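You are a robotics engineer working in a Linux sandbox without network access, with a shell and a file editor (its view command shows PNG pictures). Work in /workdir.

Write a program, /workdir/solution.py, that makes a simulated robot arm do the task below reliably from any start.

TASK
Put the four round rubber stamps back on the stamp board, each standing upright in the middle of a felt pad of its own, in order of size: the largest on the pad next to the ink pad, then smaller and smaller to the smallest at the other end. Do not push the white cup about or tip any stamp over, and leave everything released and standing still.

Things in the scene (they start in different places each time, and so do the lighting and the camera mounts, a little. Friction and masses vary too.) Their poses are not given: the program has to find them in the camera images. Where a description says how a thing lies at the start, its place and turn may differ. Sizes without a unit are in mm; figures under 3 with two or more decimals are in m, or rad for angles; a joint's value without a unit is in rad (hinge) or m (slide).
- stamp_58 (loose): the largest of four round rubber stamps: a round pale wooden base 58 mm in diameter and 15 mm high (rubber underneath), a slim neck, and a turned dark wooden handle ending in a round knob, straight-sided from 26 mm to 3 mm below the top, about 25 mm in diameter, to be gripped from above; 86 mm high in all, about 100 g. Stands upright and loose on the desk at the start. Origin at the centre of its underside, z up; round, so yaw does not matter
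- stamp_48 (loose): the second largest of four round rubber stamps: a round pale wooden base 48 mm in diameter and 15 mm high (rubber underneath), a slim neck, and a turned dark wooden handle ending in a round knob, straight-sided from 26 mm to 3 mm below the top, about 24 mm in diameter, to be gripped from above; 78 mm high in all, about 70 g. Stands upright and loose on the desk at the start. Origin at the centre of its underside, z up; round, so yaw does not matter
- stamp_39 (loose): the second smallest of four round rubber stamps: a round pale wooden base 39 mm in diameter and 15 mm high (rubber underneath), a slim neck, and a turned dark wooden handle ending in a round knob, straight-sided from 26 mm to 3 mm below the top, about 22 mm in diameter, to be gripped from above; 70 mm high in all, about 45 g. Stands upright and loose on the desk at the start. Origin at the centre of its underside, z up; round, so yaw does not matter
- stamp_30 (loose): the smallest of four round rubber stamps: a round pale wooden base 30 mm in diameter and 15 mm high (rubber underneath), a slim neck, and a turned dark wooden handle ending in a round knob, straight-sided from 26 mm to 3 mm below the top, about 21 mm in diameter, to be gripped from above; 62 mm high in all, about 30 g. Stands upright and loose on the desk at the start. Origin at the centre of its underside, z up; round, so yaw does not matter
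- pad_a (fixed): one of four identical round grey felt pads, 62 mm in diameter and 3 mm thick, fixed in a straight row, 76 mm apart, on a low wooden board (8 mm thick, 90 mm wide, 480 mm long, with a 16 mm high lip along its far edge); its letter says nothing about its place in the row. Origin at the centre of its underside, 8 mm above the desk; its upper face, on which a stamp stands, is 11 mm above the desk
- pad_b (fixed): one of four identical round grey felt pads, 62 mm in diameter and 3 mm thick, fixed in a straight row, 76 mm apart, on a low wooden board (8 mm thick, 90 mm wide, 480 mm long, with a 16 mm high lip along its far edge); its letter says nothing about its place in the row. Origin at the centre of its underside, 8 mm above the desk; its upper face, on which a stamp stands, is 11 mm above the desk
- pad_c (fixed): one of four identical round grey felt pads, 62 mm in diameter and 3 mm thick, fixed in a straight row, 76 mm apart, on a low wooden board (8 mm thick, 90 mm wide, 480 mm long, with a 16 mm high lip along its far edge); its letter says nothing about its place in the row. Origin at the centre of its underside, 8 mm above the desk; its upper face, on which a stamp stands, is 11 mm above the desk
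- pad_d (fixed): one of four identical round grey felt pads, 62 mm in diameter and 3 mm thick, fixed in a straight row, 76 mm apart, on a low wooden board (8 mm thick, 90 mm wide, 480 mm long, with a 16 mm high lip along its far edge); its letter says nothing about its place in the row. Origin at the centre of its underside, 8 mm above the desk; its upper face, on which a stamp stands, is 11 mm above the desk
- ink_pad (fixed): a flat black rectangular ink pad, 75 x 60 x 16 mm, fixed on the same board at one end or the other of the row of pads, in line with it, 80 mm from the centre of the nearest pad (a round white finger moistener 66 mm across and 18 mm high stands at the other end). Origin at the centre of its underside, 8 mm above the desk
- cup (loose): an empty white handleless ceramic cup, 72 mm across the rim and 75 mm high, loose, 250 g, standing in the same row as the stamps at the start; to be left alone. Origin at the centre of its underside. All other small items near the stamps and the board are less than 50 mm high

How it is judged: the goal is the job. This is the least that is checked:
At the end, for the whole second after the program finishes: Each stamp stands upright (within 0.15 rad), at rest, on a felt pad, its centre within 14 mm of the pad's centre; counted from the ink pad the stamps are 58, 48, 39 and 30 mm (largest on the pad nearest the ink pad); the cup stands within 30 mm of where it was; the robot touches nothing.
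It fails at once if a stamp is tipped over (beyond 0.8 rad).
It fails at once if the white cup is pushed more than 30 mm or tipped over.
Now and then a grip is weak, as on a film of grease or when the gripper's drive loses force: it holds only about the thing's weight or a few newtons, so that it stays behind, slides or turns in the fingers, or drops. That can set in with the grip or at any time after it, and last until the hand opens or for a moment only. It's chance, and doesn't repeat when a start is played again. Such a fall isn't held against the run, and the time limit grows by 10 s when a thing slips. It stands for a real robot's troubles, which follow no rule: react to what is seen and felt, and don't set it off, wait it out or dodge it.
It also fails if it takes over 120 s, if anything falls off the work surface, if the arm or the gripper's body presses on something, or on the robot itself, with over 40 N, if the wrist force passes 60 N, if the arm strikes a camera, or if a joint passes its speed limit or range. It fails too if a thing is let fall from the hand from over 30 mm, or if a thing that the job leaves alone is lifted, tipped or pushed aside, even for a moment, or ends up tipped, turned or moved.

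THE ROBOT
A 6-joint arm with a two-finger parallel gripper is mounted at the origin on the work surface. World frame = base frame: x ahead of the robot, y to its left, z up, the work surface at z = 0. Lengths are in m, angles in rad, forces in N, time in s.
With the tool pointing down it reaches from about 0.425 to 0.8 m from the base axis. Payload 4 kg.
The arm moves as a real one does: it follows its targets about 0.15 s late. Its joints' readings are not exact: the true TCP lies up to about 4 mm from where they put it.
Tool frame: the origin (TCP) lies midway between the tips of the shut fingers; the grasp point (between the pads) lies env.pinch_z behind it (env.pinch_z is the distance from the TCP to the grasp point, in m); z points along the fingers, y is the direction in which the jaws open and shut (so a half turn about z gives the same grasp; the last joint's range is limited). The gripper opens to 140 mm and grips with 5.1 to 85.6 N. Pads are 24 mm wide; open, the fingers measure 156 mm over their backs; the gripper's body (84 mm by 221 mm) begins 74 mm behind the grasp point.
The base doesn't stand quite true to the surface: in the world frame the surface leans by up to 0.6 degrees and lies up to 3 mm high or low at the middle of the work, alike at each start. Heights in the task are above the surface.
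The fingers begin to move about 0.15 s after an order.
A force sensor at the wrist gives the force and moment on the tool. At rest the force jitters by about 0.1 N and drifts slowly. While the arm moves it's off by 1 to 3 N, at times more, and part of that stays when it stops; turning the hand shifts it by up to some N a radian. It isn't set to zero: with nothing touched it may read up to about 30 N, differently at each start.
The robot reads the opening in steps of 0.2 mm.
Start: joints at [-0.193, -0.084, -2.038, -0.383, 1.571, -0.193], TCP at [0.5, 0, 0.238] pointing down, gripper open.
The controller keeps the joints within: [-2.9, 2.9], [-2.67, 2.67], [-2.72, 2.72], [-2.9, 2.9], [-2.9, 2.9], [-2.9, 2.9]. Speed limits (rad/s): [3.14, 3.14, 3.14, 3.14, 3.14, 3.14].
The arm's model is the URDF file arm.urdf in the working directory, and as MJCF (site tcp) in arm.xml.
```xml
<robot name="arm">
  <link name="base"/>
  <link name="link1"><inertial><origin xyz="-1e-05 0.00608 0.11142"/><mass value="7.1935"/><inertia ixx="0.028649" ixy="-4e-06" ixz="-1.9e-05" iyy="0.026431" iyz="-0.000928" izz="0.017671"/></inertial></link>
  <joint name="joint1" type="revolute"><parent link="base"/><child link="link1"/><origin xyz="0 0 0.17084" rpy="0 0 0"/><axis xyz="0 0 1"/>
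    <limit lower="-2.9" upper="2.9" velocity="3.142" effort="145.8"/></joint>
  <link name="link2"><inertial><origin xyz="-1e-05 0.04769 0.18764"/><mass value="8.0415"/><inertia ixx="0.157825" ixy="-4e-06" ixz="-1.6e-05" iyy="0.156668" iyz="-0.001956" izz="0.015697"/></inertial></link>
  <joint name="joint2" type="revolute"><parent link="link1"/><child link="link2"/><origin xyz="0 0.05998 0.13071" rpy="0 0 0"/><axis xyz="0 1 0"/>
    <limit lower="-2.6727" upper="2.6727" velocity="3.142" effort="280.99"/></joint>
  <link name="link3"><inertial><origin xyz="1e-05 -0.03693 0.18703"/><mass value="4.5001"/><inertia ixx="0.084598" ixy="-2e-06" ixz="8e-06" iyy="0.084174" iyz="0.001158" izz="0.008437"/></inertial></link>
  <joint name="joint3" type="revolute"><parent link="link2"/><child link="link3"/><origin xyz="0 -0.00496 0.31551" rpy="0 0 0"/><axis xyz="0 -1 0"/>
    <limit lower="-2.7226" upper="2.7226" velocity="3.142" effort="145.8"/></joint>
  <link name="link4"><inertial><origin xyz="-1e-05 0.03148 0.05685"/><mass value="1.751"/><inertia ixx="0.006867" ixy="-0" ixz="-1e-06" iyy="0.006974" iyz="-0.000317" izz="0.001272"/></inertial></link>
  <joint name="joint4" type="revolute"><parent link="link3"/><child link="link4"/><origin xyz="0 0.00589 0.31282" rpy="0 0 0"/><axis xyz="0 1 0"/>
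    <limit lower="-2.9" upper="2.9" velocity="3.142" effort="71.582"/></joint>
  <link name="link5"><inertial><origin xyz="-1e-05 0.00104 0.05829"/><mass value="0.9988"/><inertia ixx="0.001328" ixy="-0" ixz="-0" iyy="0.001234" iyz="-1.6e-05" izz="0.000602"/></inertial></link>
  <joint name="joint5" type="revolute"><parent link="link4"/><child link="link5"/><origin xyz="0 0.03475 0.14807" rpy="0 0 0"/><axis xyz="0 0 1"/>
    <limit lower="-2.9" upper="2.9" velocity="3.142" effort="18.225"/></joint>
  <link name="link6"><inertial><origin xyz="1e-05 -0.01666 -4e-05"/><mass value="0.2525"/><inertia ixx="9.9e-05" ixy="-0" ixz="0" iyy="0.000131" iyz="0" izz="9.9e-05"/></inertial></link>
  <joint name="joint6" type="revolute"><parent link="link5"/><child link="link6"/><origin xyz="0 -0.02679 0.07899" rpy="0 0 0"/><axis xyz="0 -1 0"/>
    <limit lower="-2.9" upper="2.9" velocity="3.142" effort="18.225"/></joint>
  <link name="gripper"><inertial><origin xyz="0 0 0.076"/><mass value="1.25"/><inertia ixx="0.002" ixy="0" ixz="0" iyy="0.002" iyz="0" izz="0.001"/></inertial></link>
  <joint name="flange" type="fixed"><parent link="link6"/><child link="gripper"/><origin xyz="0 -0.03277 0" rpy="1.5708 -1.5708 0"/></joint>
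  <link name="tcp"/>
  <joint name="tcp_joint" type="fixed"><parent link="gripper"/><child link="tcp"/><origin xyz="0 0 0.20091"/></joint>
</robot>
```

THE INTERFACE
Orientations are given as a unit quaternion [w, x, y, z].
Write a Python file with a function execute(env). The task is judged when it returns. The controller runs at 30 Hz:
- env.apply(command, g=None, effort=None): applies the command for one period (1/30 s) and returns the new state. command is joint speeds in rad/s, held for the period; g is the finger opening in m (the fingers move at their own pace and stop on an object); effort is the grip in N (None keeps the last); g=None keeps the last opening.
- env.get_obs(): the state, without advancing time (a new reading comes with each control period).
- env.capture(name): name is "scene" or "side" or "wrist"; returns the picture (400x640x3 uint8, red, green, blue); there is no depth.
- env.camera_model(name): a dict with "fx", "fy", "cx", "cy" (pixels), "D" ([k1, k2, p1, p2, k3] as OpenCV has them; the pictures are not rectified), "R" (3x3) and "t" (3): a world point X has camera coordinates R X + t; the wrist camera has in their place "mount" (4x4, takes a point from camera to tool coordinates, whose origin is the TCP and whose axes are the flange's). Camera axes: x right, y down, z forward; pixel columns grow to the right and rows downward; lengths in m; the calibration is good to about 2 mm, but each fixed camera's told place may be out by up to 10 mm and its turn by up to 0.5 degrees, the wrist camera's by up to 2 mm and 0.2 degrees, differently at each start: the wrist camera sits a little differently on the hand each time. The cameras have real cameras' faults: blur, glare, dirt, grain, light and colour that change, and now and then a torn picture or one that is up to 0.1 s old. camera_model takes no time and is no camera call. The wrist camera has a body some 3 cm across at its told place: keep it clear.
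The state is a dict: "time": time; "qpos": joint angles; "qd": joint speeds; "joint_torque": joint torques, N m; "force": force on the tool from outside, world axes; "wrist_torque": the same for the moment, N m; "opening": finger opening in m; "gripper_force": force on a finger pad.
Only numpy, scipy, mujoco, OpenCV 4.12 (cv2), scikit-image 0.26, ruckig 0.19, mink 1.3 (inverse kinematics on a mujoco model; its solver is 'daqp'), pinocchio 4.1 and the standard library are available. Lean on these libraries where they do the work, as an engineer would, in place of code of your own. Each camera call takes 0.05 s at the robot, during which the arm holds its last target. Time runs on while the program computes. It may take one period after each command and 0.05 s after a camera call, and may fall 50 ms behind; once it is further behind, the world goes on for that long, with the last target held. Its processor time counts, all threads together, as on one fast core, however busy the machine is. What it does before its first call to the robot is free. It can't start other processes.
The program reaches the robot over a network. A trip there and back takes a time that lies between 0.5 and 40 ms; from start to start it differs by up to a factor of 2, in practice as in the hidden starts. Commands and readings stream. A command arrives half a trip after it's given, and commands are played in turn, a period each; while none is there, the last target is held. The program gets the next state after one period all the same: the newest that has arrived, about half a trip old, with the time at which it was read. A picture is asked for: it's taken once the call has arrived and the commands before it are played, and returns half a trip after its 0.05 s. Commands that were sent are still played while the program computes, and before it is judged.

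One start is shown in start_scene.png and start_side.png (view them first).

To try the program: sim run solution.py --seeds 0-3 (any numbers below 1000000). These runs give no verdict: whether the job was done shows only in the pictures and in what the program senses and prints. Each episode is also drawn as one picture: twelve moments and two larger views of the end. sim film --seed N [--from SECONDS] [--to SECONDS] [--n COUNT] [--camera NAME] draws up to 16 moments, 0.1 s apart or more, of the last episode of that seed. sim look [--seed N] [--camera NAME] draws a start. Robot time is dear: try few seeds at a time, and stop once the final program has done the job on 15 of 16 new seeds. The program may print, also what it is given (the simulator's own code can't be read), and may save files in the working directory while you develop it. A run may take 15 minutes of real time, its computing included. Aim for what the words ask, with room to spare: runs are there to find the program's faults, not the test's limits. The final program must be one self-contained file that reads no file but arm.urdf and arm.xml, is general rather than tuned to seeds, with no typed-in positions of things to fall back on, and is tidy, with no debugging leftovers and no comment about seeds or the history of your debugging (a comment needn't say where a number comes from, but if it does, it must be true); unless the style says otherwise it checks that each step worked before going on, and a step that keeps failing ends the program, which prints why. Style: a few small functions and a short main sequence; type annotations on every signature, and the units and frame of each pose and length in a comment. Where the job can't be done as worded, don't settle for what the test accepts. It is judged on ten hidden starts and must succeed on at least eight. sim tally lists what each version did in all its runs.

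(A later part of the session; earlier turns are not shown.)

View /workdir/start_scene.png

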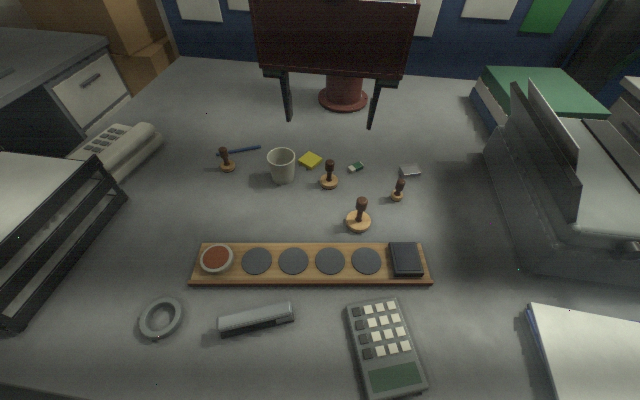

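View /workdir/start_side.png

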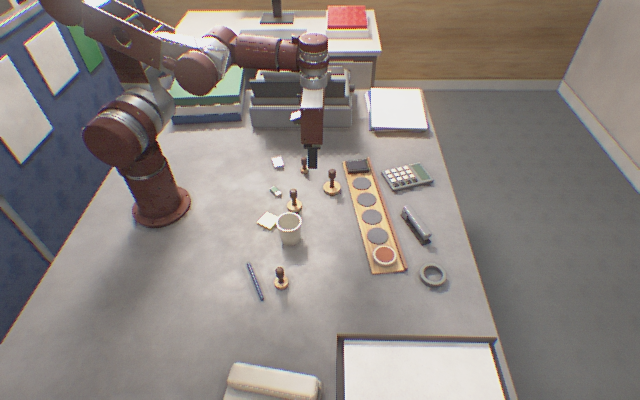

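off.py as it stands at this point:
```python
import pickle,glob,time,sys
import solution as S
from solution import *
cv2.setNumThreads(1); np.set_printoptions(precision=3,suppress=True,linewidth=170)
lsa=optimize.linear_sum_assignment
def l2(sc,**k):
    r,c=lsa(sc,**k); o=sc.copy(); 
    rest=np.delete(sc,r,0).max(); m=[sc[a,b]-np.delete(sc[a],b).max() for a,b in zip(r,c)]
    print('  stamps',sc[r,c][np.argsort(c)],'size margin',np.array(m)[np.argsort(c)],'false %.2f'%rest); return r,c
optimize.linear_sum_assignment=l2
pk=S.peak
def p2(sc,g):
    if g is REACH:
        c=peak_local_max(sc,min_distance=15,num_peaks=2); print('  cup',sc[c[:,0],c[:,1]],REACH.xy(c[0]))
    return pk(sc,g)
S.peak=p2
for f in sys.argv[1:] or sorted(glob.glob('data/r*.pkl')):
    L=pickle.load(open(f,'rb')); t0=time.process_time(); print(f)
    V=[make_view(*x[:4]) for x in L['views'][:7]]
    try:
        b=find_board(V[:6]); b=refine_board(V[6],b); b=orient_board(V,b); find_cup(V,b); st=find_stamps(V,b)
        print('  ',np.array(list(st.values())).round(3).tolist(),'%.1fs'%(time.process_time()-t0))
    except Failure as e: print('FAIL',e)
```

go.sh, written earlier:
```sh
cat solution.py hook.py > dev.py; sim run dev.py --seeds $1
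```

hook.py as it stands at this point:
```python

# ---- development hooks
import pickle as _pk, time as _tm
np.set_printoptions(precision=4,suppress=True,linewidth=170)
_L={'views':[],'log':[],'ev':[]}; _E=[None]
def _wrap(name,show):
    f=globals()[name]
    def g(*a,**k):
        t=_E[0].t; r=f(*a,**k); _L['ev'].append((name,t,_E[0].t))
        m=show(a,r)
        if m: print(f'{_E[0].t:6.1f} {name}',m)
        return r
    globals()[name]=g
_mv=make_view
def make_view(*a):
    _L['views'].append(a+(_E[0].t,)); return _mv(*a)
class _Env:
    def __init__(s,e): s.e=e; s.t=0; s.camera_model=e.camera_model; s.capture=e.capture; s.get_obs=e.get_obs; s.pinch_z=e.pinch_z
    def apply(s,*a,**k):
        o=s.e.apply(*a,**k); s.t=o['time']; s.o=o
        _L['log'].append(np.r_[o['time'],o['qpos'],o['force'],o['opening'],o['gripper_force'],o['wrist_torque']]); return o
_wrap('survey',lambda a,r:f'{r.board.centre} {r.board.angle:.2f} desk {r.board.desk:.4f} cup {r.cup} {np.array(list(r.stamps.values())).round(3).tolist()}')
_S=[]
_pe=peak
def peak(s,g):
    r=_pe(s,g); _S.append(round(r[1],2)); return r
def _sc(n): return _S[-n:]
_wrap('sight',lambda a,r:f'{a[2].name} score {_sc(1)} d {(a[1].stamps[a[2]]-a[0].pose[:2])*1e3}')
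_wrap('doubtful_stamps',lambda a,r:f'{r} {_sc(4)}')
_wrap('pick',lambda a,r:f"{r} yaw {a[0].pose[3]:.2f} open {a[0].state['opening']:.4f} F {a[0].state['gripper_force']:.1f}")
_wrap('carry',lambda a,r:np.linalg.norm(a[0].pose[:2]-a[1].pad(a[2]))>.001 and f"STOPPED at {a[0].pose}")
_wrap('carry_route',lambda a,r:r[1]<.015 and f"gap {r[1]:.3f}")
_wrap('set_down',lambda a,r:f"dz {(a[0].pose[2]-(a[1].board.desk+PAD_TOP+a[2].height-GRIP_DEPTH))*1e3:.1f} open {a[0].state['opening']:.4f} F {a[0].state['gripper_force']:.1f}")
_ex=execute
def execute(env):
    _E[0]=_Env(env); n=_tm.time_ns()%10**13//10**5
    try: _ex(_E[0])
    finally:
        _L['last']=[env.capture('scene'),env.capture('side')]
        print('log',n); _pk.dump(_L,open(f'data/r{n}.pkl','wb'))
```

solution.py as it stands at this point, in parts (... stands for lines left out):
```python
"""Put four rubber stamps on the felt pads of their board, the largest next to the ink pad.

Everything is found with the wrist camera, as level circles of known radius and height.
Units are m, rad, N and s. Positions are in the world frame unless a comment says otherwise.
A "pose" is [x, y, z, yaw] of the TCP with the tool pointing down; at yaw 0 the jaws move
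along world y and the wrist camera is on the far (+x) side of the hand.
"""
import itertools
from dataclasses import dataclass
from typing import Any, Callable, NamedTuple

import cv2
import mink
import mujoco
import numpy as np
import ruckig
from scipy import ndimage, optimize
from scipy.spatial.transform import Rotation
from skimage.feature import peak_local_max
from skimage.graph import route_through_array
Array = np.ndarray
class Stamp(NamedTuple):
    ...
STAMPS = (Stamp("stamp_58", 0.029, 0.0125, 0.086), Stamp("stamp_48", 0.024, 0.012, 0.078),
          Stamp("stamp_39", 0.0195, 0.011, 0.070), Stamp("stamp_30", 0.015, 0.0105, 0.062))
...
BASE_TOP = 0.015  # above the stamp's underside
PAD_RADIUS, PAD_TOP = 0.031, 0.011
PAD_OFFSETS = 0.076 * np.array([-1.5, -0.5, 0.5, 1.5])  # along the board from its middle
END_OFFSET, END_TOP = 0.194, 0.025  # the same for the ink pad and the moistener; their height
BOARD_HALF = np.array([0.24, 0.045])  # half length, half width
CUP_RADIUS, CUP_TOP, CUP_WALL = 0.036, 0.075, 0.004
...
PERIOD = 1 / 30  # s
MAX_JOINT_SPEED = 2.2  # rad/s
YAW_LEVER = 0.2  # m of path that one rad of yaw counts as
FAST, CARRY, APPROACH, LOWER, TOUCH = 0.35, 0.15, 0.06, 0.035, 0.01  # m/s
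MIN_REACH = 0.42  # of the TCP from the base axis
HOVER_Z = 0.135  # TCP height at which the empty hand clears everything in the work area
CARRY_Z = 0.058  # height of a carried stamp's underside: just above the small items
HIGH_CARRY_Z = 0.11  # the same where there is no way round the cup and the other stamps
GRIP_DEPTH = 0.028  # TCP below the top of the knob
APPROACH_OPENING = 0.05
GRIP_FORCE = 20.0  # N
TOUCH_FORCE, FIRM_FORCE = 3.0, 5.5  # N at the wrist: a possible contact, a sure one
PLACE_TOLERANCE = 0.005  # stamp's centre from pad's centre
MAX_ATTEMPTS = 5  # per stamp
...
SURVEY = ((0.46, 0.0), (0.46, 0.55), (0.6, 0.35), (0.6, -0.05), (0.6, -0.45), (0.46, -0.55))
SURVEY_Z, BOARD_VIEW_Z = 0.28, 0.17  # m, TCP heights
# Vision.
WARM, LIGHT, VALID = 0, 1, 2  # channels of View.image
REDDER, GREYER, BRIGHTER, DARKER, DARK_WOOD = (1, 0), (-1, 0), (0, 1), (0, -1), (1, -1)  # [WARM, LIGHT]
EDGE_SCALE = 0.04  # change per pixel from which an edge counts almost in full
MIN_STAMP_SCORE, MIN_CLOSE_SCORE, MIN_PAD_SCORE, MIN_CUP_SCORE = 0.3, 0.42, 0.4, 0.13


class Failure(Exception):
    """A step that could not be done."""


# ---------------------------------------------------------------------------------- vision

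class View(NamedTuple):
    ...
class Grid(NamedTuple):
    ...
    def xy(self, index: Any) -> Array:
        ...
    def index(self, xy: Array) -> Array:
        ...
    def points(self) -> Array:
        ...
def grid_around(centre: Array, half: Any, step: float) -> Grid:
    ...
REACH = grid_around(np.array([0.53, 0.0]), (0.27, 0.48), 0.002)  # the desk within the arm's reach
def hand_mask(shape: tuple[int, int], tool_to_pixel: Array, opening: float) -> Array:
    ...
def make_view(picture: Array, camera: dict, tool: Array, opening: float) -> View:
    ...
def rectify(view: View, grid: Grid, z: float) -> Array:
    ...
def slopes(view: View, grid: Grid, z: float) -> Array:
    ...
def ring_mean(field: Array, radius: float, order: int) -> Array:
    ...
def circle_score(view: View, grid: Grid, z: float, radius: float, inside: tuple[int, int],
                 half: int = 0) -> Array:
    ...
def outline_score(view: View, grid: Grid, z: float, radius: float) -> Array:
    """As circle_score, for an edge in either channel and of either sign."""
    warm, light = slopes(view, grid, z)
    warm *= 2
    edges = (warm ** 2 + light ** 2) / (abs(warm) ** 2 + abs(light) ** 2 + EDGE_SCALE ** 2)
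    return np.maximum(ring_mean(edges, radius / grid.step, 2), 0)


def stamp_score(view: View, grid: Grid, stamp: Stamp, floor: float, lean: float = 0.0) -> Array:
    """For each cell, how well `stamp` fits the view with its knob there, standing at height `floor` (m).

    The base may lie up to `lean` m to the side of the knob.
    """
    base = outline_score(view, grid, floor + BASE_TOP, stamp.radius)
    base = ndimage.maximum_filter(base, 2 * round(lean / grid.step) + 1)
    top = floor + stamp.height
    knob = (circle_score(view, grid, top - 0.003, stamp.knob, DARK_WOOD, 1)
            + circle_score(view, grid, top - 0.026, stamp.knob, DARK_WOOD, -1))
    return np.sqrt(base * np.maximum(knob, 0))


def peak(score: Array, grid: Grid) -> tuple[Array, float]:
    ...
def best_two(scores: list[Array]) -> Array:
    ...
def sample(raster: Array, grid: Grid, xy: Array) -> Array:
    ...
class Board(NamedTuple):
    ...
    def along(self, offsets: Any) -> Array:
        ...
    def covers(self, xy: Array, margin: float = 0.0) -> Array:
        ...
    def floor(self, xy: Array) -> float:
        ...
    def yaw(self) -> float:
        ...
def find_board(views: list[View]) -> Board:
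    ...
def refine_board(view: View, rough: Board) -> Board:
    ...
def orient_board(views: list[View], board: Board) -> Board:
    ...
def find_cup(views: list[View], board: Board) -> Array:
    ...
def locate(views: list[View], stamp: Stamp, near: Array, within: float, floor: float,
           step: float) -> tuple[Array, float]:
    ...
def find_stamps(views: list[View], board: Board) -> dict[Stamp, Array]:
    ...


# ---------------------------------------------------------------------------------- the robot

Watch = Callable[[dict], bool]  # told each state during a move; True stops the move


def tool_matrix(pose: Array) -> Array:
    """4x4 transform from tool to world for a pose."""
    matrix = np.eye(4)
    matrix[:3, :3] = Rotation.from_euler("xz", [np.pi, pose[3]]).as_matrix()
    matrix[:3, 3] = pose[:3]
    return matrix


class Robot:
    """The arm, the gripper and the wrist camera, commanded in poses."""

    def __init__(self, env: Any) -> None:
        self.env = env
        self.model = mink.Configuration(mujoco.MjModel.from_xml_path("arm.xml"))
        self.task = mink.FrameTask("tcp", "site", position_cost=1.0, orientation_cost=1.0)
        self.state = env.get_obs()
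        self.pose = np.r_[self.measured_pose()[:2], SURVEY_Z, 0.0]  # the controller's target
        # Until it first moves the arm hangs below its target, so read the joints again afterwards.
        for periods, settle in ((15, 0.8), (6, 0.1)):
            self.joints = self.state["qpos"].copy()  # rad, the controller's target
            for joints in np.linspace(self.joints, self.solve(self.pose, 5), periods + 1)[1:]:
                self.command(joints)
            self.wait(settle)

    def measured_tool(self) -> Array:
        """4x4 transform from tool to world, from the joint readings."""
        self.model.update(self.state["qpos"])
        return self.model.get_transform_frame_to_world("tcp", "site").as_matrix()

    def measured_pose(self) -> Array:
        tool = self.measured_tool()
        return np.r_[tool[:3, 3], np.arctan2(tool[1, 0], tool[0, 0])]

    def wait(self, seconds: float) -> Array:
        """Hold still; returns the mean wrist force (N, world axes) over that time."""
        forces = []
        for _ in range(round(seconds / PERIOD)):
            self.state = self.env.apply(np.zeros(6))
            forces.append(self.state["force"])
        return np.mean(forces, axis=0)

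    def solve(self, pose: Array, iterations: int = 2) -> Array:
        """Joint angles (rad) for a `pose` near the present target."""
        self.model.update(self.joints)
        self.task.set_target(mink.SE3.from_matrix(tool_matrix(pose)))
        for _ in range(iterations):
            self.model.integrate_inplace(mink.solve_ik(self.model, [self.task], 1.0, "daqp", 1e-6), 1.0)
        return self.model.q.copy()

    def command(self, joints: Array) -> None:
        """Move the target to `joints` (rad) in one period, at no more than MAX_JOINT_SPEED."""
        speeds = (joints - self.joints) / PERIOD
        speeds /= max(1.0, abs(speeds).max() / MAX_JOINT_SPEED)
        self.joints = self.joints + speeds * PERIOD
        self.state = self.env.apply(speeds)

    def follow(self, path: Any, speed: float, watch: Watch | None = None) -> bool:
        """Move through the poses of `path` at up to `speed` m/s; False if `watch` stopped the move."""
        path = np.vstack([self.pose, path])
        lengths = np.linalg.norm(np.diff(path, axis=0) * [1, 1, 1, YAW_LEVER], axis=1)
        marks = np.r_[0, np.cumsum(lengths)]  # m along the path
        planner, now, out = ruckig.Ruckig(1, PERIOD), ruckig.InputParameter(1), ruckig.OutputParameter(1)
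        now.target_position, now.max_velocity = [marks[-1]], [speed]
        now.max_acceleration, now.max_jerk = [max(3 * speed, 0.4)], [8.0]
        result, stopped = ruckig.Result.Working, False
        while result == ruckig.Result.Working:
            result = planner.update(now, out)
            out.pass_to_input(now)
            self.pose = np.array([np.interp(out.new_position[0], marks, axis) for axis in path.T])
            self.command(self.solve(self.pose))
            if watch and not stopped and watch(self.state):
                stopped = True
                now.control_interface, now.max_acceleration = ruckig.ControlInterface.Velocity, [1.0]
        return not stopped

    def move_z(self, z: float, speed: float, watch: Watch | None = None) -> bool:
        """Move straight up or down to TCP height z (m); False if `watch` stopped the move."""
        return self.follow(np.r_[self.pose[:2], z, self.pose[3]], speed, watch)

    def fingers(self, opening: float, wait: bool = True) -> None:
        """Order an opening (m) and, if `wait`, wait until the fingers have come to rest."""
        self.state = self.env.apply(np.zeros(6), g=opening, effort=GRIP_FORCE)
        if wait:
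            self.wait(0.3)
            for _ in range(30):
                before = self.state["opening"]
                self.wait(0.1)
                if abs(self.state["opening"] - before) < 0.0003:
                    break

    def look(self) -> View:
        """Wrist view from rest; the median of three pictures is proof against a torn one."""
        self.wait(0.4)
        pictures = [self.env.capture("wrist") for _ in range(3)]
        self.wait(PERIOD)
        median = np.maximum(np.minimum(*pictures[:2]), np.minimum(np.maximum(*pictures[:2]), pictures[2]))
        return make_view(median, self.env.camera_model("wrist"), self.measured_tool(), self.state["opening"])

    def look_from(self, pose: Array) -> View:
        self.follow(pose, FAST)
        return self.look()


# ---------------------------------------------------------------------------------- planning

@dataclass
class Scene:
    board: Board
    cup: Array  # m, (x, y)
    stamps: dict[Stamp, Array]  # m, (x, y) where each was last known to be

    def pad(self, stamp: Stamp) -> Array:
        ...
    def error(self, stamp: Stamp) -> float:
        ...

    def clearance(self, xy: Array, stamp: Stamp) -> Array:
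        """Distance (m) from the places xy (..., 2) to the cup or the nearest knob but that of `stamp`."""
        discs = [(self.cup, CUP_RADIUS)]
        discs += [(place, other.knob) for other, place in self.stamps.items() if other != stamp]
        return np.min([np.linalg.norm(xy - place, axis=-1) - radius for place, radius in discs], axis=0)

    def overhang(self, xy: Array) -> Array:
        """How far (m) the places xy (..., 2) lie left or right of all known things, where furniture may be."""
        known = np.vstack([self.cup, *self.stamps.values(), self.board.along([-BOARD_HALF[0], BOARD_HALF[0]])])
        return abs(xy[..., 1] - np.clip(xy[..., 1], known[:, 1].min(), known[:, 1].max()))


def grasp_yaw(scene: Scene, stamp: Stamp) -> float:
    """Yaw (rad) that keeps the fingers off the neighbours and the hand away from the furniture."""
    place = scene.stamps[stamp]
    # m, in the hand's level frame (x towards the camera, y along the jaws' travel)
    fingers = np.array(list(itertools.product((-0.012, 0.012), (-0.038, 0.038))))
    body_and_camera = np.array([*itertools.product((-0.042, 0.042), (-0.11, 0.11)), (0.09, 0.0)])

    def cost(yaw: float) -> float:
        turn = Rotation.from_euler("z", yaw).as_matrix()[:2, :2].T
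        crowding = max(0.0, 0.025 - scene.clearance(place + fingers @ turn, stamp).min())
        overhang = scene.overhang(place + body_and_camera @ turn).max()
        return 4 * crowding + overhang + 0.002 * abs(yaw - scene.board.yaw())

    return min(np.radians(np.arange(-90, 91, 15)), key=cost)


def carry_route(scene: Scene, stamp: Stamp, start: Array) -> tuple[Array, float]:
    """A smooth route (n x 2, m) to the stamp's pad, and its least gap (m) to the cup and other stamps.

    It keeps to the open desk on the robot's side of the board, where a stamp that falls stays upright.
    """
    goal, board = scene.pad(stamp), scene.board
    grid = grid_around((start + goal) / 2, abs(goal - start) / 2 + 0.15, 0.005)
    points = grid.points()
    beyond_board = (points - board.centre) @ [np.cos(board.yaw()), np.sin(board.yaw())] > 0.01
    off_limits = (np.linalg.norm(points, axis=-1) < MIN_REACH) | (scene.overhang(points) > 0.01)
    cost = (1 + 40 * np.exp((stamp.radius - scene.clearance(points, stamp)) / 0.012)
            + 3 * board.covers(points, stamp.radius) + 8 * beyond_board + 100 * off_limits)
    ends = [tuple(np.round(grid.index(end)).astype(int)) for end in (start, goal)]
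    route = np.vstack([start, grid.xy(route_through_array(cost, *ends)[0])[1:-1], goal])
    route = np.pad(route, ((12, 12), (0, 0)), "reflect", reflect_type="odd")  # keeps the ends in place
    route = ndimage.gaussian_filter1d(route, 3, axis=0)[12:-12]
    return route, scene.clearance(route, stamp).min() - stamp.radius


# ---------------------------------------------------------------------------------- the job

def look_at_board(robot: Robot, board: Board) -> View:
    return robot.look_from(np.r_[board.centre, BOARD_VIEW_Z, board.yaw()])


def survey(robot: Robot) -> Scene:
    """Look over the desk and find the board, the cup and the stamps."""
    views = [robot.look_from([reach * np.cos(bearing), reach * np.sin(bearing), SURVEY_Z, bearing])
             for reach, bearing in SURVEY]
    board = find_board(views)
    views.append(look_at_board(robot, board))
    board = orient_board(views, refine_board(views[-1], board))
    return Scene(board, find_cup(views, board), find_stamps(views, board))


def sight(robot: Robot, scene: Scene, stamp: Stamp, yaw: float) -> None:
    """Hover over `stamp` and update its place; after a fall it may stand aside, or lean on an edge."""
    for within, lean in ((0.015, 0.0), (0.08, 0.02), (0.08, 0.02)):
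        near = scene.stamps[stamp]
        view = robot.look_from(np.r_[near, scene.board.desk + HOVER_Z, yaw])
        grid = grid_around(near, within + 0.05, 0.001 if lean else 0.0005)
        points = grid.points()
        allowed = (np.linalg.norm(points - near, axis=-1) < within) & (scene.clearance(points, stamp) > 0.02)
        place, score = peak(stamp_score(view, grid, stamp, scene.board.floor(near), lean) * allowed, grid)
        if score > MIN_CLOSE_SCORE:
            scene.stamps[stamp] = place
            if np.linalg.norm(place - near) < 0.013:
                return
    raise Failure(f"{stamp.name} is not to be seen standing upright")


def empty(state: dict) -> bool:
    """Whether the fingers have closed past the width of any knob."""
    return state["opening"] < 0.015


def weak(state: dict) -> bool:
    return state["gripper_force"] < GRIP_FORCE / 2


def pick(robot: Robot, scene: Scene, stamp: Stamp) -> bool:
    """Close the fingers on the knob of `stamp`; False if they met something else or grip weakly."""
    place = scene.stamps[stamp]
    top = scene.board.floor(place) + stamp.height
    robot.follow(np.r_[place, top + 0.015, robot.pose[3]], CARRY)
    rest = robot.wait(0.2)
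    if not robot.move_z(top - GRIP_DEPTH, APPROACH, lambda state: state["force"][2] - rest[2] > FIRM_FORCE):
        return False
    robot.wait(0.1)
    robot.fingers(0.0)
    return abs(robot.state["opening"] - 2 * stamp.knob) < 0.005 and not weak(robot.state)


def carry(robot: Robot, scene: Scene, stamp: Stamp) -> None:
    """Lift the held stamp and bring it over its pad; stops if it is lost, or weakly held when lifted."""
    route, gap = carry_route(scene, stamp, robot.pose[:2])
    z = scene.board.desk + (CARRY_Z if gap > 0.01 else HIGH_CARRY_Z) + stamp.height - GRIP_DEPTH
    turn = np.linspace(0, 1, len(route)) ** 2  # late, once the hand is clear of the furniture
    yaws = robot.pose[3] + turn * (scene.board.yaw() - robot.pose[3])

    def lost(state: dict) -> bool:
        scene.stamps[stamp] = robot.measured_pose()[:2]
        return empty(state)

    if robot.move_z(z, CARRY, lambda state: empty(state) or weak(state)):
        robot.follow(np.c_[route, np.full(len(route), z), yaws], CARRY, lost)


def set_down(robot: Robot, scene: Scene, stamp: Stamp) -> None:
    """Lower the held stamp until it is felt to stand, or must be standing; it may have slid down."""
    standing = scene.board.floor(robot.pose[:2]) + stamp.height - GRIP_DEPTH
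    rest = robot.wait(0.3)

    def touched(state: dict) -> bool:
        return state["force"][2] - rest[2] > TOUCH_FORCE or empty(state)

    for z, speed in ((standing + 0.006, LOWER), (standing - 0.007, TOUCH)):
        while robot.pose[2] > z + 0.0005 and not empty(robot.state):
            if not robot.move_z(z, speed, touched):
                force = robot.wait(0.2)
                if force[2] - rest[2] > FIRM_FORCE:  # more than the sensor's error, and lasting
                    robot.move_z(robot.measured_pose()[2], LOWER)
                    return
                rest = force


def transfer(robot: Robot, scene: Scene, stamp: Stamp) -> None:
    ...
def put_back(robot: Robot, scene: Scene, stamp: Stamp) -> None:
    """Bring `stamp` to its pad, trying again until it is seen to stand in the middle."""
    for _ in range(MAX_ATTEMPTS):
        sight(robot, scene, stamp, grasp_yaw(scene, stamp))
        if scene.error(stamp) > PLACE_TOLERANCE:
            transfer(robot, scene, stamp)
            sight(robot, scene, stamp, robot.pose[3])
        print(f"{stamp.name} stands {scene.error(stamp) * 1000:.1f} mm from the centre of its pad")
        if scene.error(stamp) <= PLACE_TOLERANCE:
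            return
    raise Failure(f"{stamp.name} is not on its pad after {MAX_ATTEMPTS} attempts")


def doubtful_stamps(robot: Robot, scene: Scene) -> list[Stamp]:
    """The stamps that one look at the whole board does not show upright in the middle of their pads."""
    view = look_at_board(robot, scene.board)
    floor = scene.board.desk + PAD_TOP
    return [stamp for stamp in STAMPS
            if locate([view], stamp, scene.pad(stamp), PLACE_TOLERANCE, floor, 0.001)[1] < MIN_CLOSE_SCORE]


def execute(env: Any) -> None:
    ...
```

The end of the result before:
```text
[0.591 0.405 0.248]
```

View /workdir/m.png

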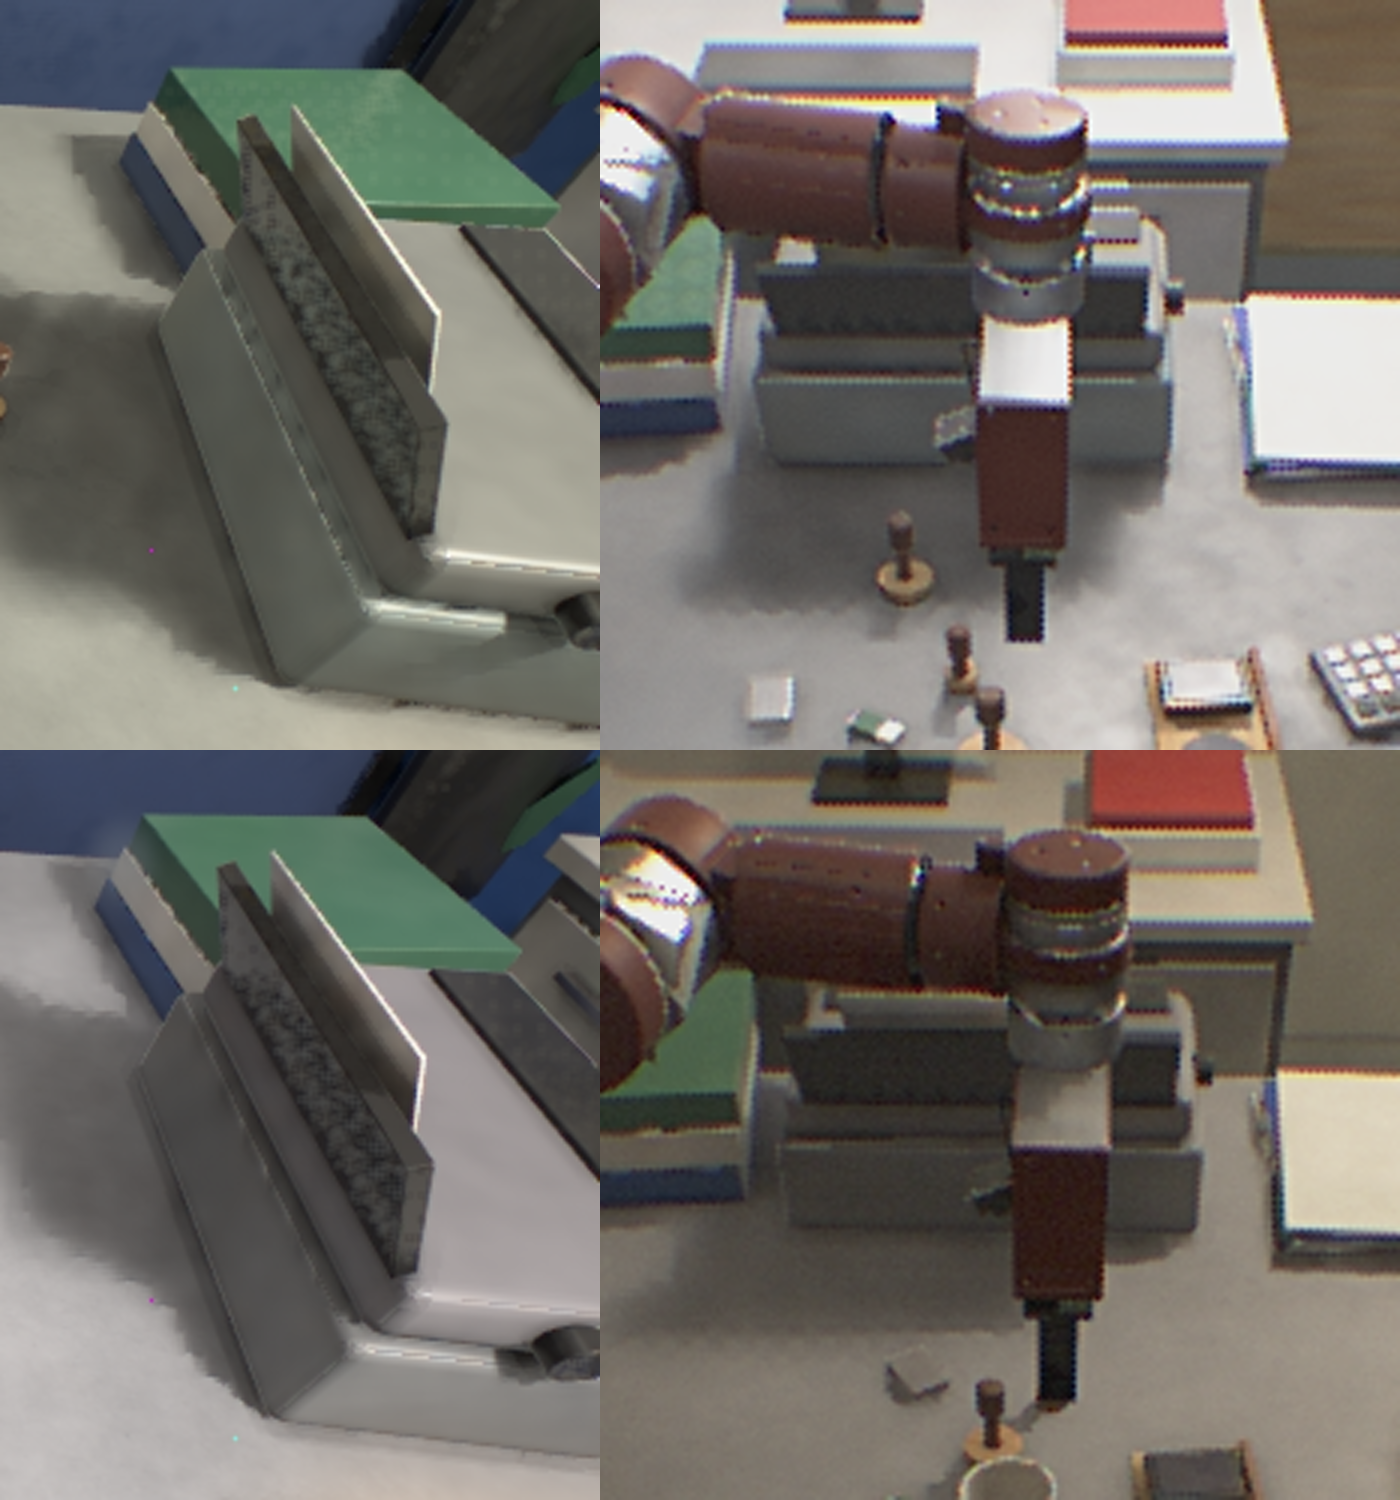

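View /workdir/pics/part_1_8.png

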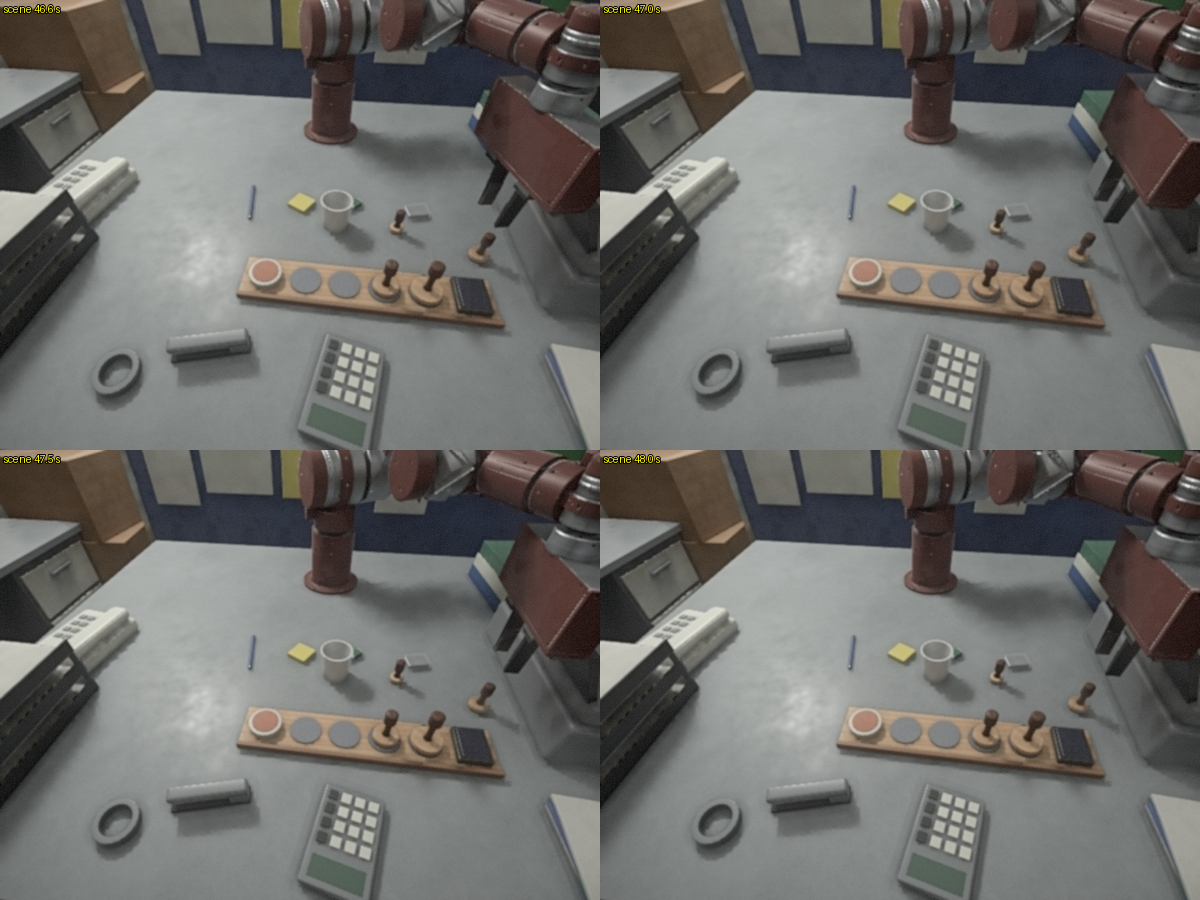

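```bash
cd /workdir; cat > off3.py <<'E'
import pickle,glob
import solution as S
from solution import *
cv2.setNumThreads(1)
data=[]
for f in sorted(glob.glob('data/r*.pkl'))[2:]:
    L=pickle.load(open(f,'rb'))
    for x in L['views'][7:]:
        if x[2][2,3]>.15: continue
        v=make_view(*x[:4]); n=x[2][:2,3]; fl=(.011 if n[0]>.57 and abs(n[1])<.3 else 0)-.003
        k=np.argmax([locate([v],st,n,.012,fl,.001)[1] for st in STAMPS]); data.append((v,n,fl,STAMPS[k],f))
for es in (.04,.025):
    S.EDGE_SCALE=es; res={}
    for v,n,fl,st,f in data:
        g=grid_around(n,.12,.001); d=np.linalg.norm(g.points()-n,axis=-1); top=fl+st.height
        b=outline_score(v,g,fl+.015,st.radius)
        k1=np.maximum(circle_score(v,g,top-.003,st.knob,DARK_WOOD,1)+circle_score(v,g,top-.026,st.knob,DARK_WOOD,-1),0)
        k2=outline_score(v,g,top-.003,st.knob)
        for nm,k in (('signed',k1),('free',k2),('max',np.maximum(k1,k2)),('mean',(k1+k2)/2)):
            s=np.sqrt(b*k); sl=np.sqrt(ndimage.maximum_filter(b,41)*k)
            res.setdefault(nm,[]).append((s[d<.012].max(),s[(d>.025)&(d<.055)].max(),sl[(d>.025)&(d<.055)].max()))
    for nm,r in res.items():
        r=np.array(r); print(es,nm,np.sort(r[:,0])[[0,1,2,3,4,5,6,7,8,9,len(r)//2]].round(2),'false',np.sort(r[:,1])[-3:].round(2),np.sort(r[:,2])[-3:].round(2))
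E
python off3.py
```

```text
0.04 signed [0.33 0.34 0.35 0.36 0.36 0.37 0.45 0.47 0.54 0.54 0.67] false [0.2  0.22 0.23] [0.52 0.53 0.54]
0.04 free [0.4  0.4  0.41 0.47 0.47 0.48 0.5  0.5  0.51 0.51 0.61] false [0.21 0.22 0.22] [0.46 0.46 0.49]
0.04 max [0.4  0.4  0.41 0.51 0.54 0.54 0.54 0.54 0.55 0.55 0.68] false [0.22 0.22 0.23] [0.52 0.53 0.54]
0.04 mean [0.38 0.38 0.39 0.44 0.44 0.45 0.48 0.51 0.51 0.52 0.64] false [0.17 0.18 0.18] [0.43 0.44 0.47]
0.025 signed [0.41 0.41 0.42 0.45 0.45 0.45 0.52 0.54 0.58 0.62 0.71] false [0.25 0.26 0.27] [0.58 0.59 0.59]
0.025 free [0.52 0.52 0.53 0.54 0.56 0.57 0.6  0.6  0.61 0.61 0.66] false [0.25 0.26 0.27] [0.5  0.51 0.53]
0.025 max [0.52 0.52 0.53 0.61 0.62 0.62 0.63 0.64 0.64 0.64 0.72] false [0.26 0.27 0.27] [0.58 0.59 0.59]
0.025 mean [0.48 0.48 0.49 0.52 0.53 0.54 0.57 0.58 0.59 0.59 0.68] false [0.2  0.21 0.22] [0.49 0.5  0.52]
```

```bash
cd /workdir; python - <<'E'
s=open('solution.py').read()
def rep(a,b):
    global s
    assert a in s,a
    s=s.replace(a,b)
def between(a,b,new):
    global s
    i=s.index(a); j=s.index(b,i); s=s[:i]+new+s[j:]
between('A "pose" is','"""\nimport','''A "pose" is [x, y, z, yaw, lean] of the grasp point between the finger pads. At yaw 0 and lean 0
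the tool points down, the jaws move along world y and the wrist camera is on the far (+x) side.
Lean tips the hand about the jaws' line of travel, its top towards the camera's side.
''')
between("# Motion.","class Failure",'''# Motion. Lengths in m; heights are above the desk.
PERIOD = 1 / 30  # s
MAX_JOINT_SPEED = 2.2  # rad/s
TURN_LEVER = 0.2  # m of path that one rad of yaw or lean counts as
FAST, CARRY, APPROACH, LOWER, TOUCH = 0.35, 0.15, 0.06, 0.035, 0.01  # m/s
MIN_REACH = 0.42  # from the base axis
HOVER_Z = 0.147  # of the grasp point, for the empty hand to clear the stamps and the cup
CARRY_Z = 0.058  # of a carried stamp's underside: just above the small items
HIGH_CARRY_Z = 0.11  # the same where there is no way round the cup and the other stamps
GRIP_DEPTH = 0.0165  # of the grasp point below the top of the knob
LEAN = 0.35  # rad; brings all of the hand to one side of the grasp point
APPROACH_OPENING = 0.05
GRIP_FORCE = 20.0  # N
TOUCH_FORCE, FIRM_FORCE = 3.0, 5.5  # N at the wrist: a possible contact, a sure one
PLACE_TOLERANCE = 0.005  # of a stamp's centre from its pad's centre
MAX_ATTEMPTS = 5  # per stamp

# The hand's outline: m, tool axes, from the grasp point.
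FINGER_CORNERS = np.array(list(itertools.product((-0.012, 0.012), (-0.038, 0.038), (0.012, -0.035))))
BODY_CORNERS = np.array([*itertools.product((-0.026, 0.026), (-0.111, 0.111), (-0.074, -0.17)),
                         (-0.06, 0.0, -0.12), (0.09, 0.0, -0.17)])  # with its connector and the camera

# Survey poses, in a fan over the arm's reach: (distance from the base axis in m, bearing in rad).
SURVEY = ((0.46, 0.0), (0.46, 0.55), (0.6, 0.35), (0.6, -0.05), (0.6, -0.45), (0.46, -0.55))
SURVEY_Z, BOARD_VIEW_Z = 0.29, 0.18  # m, heights of the grasp point

# Vision. Scores run from 0 to 1.
WARM, LIGHT, VALID = 0, 1, 2  # channels of View.image
REDDER, GREYER, BRIGHTER, DARKER, DARK_WOOD = (1, 0), (-1, 0), (0, 1), (0, -1), (1, -1)  # [WARM, LIGHT]
EDGE_SCALE = 0.025  # change per pixel from which an edge counts almost in full
MIN_STAMP_SCORE, MIN_CLOSE_SCORE, MIN_PAD_SCORE, MIN_CUP_SCORE = 0.3, 0.38, 0.4, 0.13


''')
between("def stamp_score","def peak(",'''def stamp_score(view: View, grid: Grid, stamp: Stamp, floor: float, askew: float = 0.0) -> Array:
    """For each cell, how well `stamp` fits the view with its knob there, standing at height `floor` (m).

    At a discount, the base may lie up to `askew` m to the side of the knob.
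    """
    base = outline_score(view, grid, floor + BASE_TOP, stamp.radius)
    base = np.maximum(base, 0.6 * ndimage.maximum_filter(base, 2 * round(askew / grid.step) + 1))
    top, bottom = floor + stamp.height - 0.003, floor + stamp.height - 0.026  # of the knob's straight part
    dark = (circle_score(view, grid, top, stamp.knob, DARK_WOOD, 1)
            + circle_score(view, grid, bottom, stamp.knob, DARK_WOOD, -1))
    knob = (np.maximum(dark, 0) + outline_score(view, grid, top, stamp.knob)) / 2  # glare can hide the dark
    return np.sqrt(base * knob)


''')
between("def tool_matrix","class Robot",'''def tool_axes(yaw: float, lean: float) -> Array:
    """3x3 rotation from tool to world."""
    return Rotation.from_euler("xyz", [np.pi, lean, yaw]).as_matrix()


''')
rep("np.r_[self.measured_pose()[:2], SURVEY_Z, 0.0]","np.r_[self.measured_point()[:2], SURVEY_Z, 0.0, 0.0]")
between("    def measured_pose","    def wait",'''    def measured_point(self) -> Array:
        """The grasp point (m), from the joint readings."""
        return self.measured_tool()[:3] @ [0, 0, -self.env.pinch_z, 1]

''')
rep('''        self.task.set_target(mink.SE3.from_matrix(tool_matrix(pose)))
''','''        axes = tool_axes(*pose[3:])
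        tcp = pose[:3] + self.env.pinch_z * axes[:, 2]
        self.task.set_target(mink.SE3.from_rotation_and_translation(mink.SO3.from_matrix(axes), tcp))
''')
rep("[1, 1, 1, YAW_LEVER]","[1, 1, 1, TURN_LEVER, TURN_LEVER]")
rep("to TCP height z (m)","to height z (m)")
rep("np.r_[self.pose[:2], z, self.pose[3]]","np.r_[self.pose[:2], z, self.pose[3:]]")
between("    def look_from","# ------",'''    def look_from(self, pose: Array) -> View:
        """Go to `pose` and look. The hand turns at the end of the way that is nearer the desk's middle."""
        share = np.linspace(0, 1, 30)[1:, None]
        turned = 1 - (1 - share) ** 3 if abs(pose[1]) > abs(self.pose[1]) else share ** 3
        self.follow(self.pose + np.hstack([share] * 3 + [turned] * 2) * (pose - self.pose), FAST)
        return self.look()


''')
rep('''    stamps: dict[Stamp, Array]  # m, (x, y) where each was last known to be
''','''    stamps: dict[Stamp, Array]  # m, (x, y) where each was last known to be
    span: tuple[float, float]  # m, range of y that these take up; beyond it may stand tall furniture
''')
between("    def overhang","def carry_route",'''    def overhang(self, xy: Array) -> Array:
        """How far (m) the places xy (..., 2) lie outside the span."""
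        return abs(xy[..., 1] - np.clip(xy[..., 1], *self.span))


def attitude(scene: Scene, stamp: Stamp) -> tuple[float, float]:
    """Yaw and lean (rad) at `stamp` that keep the fingers off its neighbours and the hand within the span."""
    place = scene.stamps[stamp]

    def cost(option: tuple[float, float]) -> float:
        level = tool_axes(*option)[:2].T
        crowding = max(0.0, 0.02 - scene.clearance(place + FINGER_CORNERS @ level, stamp).min())
        overhang = scene.overhang(place + BODY_CORNERS @ level).max()
        return 2 * crowding + overhang + 0.002 * abs(option[0] - scene.board.yaw()) + 0.02 * option[1]

    yaws = [scene.board.yaw(), *np.radians(np.arange(-90, 91, 15))]
    return min([(yaw, 0.0) for yaw in yaws] + [(-np.pi / 2, LEAN), (np.pi / 2, LEAN)], key=cost)


''')
rep("(scene.overhang(points) > 0.01)","(scene.overhang(points) > 0)")
between("def look_at_board","def empty",'''def look_at_board(robot: Robot, board: Board) -> View:
    return robot.look_from(np.r_[board.centre, BOARD_VIEW_Z, board.yaw(), 0.0])


def survey(robot: Robot) -> Scene:
    """Look over the desk and find the board, the cup and the stamps."""
    views = [robot.look_from(np.r_[reach * np.cos(bearing), reach * np.sin(bearing), SURVEY_Z, bearing, 0.0])
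             for reach, bearing in SURVEY]
    board = find_board(views)
    views.append(look_at_board(robot, board))
    board = orient_board(views, refine_board(views[-1], board))
    cup, stamps = find_cup(views, board), find_stamps(views, board)
    sides = np.vstack([cup, *stamps.values(), board.along([-BOARD_HALF[0], BOARD_HALF[0]])])[:, 1]
    return Scene(board, cup, stamps, (sides.min() - 0.02, sides.max() + 0.02))


def sight(robot: Robot, scene: Scene, stamp: Stamp) -> None:
    """Hover over `stamp` and update its place; after a fall it may stand aside, or askew on an edge."""
    shifts = [(0.04, 0.0, 0.06), (0.04, 0.0, 0.0), (0.0, 0.0, 0.0)]  # m; other viewpoints escape glare
    for _ in range(4):
        near = scene.stamps[stamp]
        view = robot.look_from(np.r_[np.r_[near, scene.board.desk + HOVER_Z] + shifts[-1], attitude(scene, stamp)])
        grid = grid_around(near, 0.11, 0.0007)
        distance = np.linalg.norm(grid.points() - near, axis=-1)
        likely = (1 - distance / 0.4) * (distance < 0.07) * (scene.clearance(grid.points(), stamp) > 0.02)
        place, score = peak(stamp_score(view, grid, stamp, scene.board.floor(near), 0.02) * likely, grid)
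        if score > MIN_CLOSE_SCORE:
            scene.stamps[stamp] = place
            if np.linalg.norm(place - near) < 0.015:
                return
        elif len(shifts) > 1:
            shifts.pop()
    raise Failure(f"{stamp.name} is not to be seen standing")


''')
rep("np.r_[place, top + 0.015, robot.pose[3]], CARRY)","np.r_[place, top + 0.03, robot.pose[3:]], CARRY)")
between("    turn = np.linspace","def set_down",'''    path = np.c_[route, np.tile([z, *robot.pose[3:]], (len(route), 1))]
    if robot.pose[4] == 0:  # turn to the yaw from which the pads were seen; a leaning hand could not reach then
        path[:, 3] += np.linspace(0, 1, len(route)) ** 2 * (scene.board.yaw() - robot.pose[3])
    scene.stamps[stamp] = robot.pose[:2]

    def lost(state: dict) -> bool:
        scene.stamps[stamp] = robot.measured_point()[:2]
        return empty(state)

    if robot.move_z(z, CARRY, lambda state: empty(state) or weak(state)) and robot.follow(path, CARRY, lost):
        scene.stamps[stamp] = scene.pad(stamp)


''')
rep("robot.measured_pose()[2]","robot.measured_point()[2]")
between("    for _ in range(MAX_ATTEMPTS)","def doubtful",'''    for attempts in itertools.count():
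        sight(robot, scene, stamp)
        if scene.error(stamp) <= PLACE_TOLERANCE:
            print(f"{stamp.name} stands {scene.error(stamp) * 1000:.1f} mm from the centre of its pad")
            return
        if attempts == MAX_ATTEMPTS:
            raise Failure(f"{stamp.name} is not on its pad after {attempts} attempts")
        transfer(robot, scene, stamp)


''')
open('solution.py','w').write(s)
h=open('hook.py').read()
h=h.replace("yaw {a[0].pose[3]:.2f}","att {a[0].pose[3:]}")
open('hook.py','w').write(h)
E
python off.py | grep -v '^   '; sh go.sh 8-9; sh go.sh 2
```

```text
data/r55597388.pkl
  cup [0.831 0.116] [0.468 0.27 ]
  stamps [0.753 0.838 0.73  0.679] size margin [0.395 0.235 0.263 0.178] false 0.29
data/r55597394.pkl
  cup [0.316 0.106] [ 0.484 -0.086]
  stamps [0.708 0.585 0.701 0.581] size margin [0.406 0.192 0.17  0.106] false 0.36
data/r59068934.pkl
  cup [0.829 0.15 ] [ 0.486 -0.158]
  stamps [0.768 0.532 0.697 0.616] size margin [0.356 0.195 0.225 0.206] false 0.22
data/r59069469.pkl
  cup [0.683 0.163] [0.456 0.002]
  stamps [0.775 0.695 0.707 0.685] size margin [0.323 0.234 0.182 0.239] false 0.41
data/r59069517.pkl
  cup [0.821 0.107] [0.468 0.27 ]
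  stamps [0.741 0.83  0.723 0.696] size margin [0.394 0.21  0.278 0.18 ] false 0.30
data/r59071807.pkl
  cup [0.313 0.105] [ 0.484 -0.086]
  stamps [0.712 0.585 0.696 0.582] size margin [0.4   0.214 0.164 0.139] false 0.34
data/r63838408.pkl
  cup [0.814 0.117] [ 0.404 -0.282]
  stamps [0.676 0.713 0.669 0.678] size margin [0.308 0.262 0.203 0.156] false 0.24
data/r63838418.pkl
  cup [0.597 0.123] [0.436 0.316]
  stamps [0.834 0.838 0.723 0.661] size margin [0.445 0.255 0.212 0.222] false 0.40
data/r63838426.pkl
  cup [0.748 0.114] [ 0.458 -0.29 ]
  stamps [0.819 0.714 0.694 0.655] size margin [0.43  0.244 0.206 0.19 ] false 0.29
data/r63838520.pkl
  cup [0.798 0.157] [ 0.462 -0.304]
  stamps [0.831 0.783 0.736 0.69 ] size margin [0.509 0.177 0.152 0.194] false 0.32
data/r65015667.pkl
  cup [0.769 0.124] [0.47 0.12]
  stamps [0.824 0.765 0.739 0.698] size margin [0.455 0.236 0.238 0.161] false 0.25
data/r65828463.pkl
  cup [0.837 0.146] [ 0.486 -0.158]
  stamps [0.765 0.559 0.746 0.621] size margin [0.351 0.202 0.21  0.195] false 0.22
seed 8: ran (84.92 s, 3.79 s of it while the program computed)
  peaks (forces smoothed over 0.04 s; joint_speed as a share of its limit): {'wrist_N': 19.42, 'joint_speed': 0.53}
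  printed:
      14.4 survey [0.6147 0.112 ] -1.56 desk -0.0031 cup [0.442 0.042] [[0.487, -0.132], [0.553, -0.22], [0.501, 0.35], [0.446, 0.184]]
      18.6 sight stamp_58 score [0.76] d [0.7 1.4]
      21.1 pick True att [0.7854 0.    ] open 0.0241 F 20.0
      28.5 set_down dz -7.0 open 0.0239 F 20.0
      30.6 sight stamp_58 score [0.64] d [1.4 0. ]
    stamp_58 stands 1.4 mm from the centre of its pad
      33.5 sight stamp_48 score [0.79] d [ 0.  -0.7]
      36.0 pick True att [1.5708 0.35  ] open 0.0230 F 19.9
      36.4 carry STOPPED at [ 0.5532 -0.2211  0.0653  1.5708  0.35  ]
      38.2 set_down dz -18.0 open 0.0232 F 1.9
      40.5 sight stamp_48 score [0.8] d [1.4 0. ]
      43.0 pick True att [1.5708 0.35  ] open 0.0230 F 19.9
      50.0 set_down dz -0.4 open 0.0232 F 20.0
      53.5 sight stamp_48 score [0.68] d [0.  1.4]
    stamp_48 stands 1.4 mm from the centre of its pad
      55.9 sight stamp_39 score [0.65] d [0. 0.]
      58.7 pick True att [-1.5708  0.35  ] open 0.0213 F 20.0
      65.2 set_down dz 0.0 open 0.0213 F 20.0
      68.8 sight stamp_39 score [0.72] d [1.4 0.7]
    stamp_39 stands 1.6 mm from the centre of its pad
      70.6 sight stamp_30 score [0.72] d [-0.7  0. ]
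      73.4 pick True att [0.0134 0.    ] open 0.0204 F 20.0
      79.5 set_down dz 0.0 open 0.0204 F 20.0
      81.8 sight stamp_30 score [0.68] d [0. 0.]
    stamp_30 stands 0.0 mm from the centre of its pad
      83.4 doubtful_stamps [] [0.64, 0.59, 0.72, 0.67]
    all four stamps stand on their pads
    log 69492976
seed 9: ran (75.93 s, 4.32 s of it while the program computed)
  peaks (forces smoothed over 0.04 s; joint_speed as a share of its limit): {'wrist_N': 17.39, 'joint_speed': 0.51}
  printed:
      14.5 survey [ 0.6562 -0.0392] 1.68 desk -0.0026 cup [0.468 0.122] [[0.45, -0.281], [0.443, -0.162], [0.453, 0.265], [0.443, -0.015]]
      19.7 sight stamp_58 score [0.61] d [0.7 2.1]
      22.1 pick True att [1.5708 0.35  ] open 0.0241 F 19.9
      28.2 set_down dz -0.2 open 0.0241 F 20.0
      31.5 sight stamp_58 score [0.68] d [ 0.7 -2.1]
    stamp_58 stands 2.2 mm from the centre of its pad
      33.4 sight stamp_48 score [0.71] d [0.7 2.1]
      36.0 pick True att [0.1115 0.    ] open 0.0232 F 19.9
      41.9 set_down dz -0.4 open 0.0232 F 19.9
      44.0 sight stamp_48 score [0.67] d [ 0.7 -0.7]
    stamp_48 stands 1.0 mm from the centre of its pad
      46.9 sight stamp_39 score [0.46] d [-3.5  1.4]
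      49.6 pick True att [-1.5708  0.35  ] open 0.0213 F 20.0
      56.5 set_down dz -0.3 open 0.0213 F 20.0
      60.2 sight stamp_39 score [0.66] d [ 2.8 -1.4]
    stamp_39 stands 3.1 mm from the centre of its pad
      62.0 sight stamp_30 score [0.7] d [0.  1.4]
      64.7 pick True att [0.1115 0.    ] open 0.0204 F 19.9
      70.5 set_down dz -0.5 open 0.0204 F 19.9
      72.8 sight stamp_30 score [0.69] d [ 0.  -0.7]
    stamp_30 stands 0.7 mm from the centre of its pad
      74.4 doubtful_stamps [] [0.57, 0.59, 0.69, 0.58]
    all four stamps stand on their pads
    log 69493009
seed 8 drawn, picture: /workdir/pics/film_21_8.png
seed 9 drawn, picture: /workdir/pics/film_21_9.png
2 run
seed 2: ran (77.73 s, 4.0 s of it while the program computed)
  peaks (forces smoothed over 0.04 s; joint_speed as a share of its limit): {'wrist_N': 15.69, 'joint_speed': 0.51}
  printed:
      14.0 survey [ 0.6507 -0.09  ] 4.80 desk -0.0030 cup [ 0.486 -0.158] [[0.462, 0.024], [0.377, 0.248], [0.582, -0.386], [0.434, 0.126]]
      18.5 sight stamp_58 score [0.67] d [0.  0.7]
      20.9 pick True att [0.0872 0.    ] open 0.0241 F 19.9
      26.4 set_down dz -0.0 open 0.0241 F 19.9
      28.4 sight stamp_58 score [0.59] d [ 0.  -0.7]
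    stamp_58 stands 0.7 mm from the centre of its pad
      31.2 sight stamp_48 score [0.56] d [-1.4  4.9]
      33.7 pick True att [-1.5708  0.35  ] open 0.0230 F 20.0
      41.3 set_down dz -0.2 open 0.0230 F 20.0
      44.8 sight stamp_48 score [0.62] d [ 0.7 -4.2]
    stamp_48 stands 4.3 mm from the centre of its pad
      47.5 sight stamp_39 score [0.65] d [ 2.1 -2.8]
      50.2 pick True att [1.5708 0.35  ] open 0.0215 F 19.9
      56.6 set_down dz -7.0 open 0.0210 F 20.0
      60.2 sight stamp_39 score [0.62] d [0.7 1.4]
    stamp_39 stands 1.6 mm from the centre of its pad
      62.4 sight stamp_30 score [0.69] d [-2.1 -0.7]
      65.1 pick True att [0.0872 0.    ] open 0.0204 F 19.9
      72.3 set_down dz -0.1 open 0.0204 F 19.9
      74.6 sight stamp_30 score [0.53] d [ 0.  -0.7]
    stamp_30 stands 0.7 mm from the centre of its pad
      76.2 doubtful_stamps [] [0.5, 0.53, 0.66, 0.57]
    all four stamps stand on their pads
    log 71078921
seed 2 drawn, picture: /workdir/pics/film_22_2.png
1 run
```

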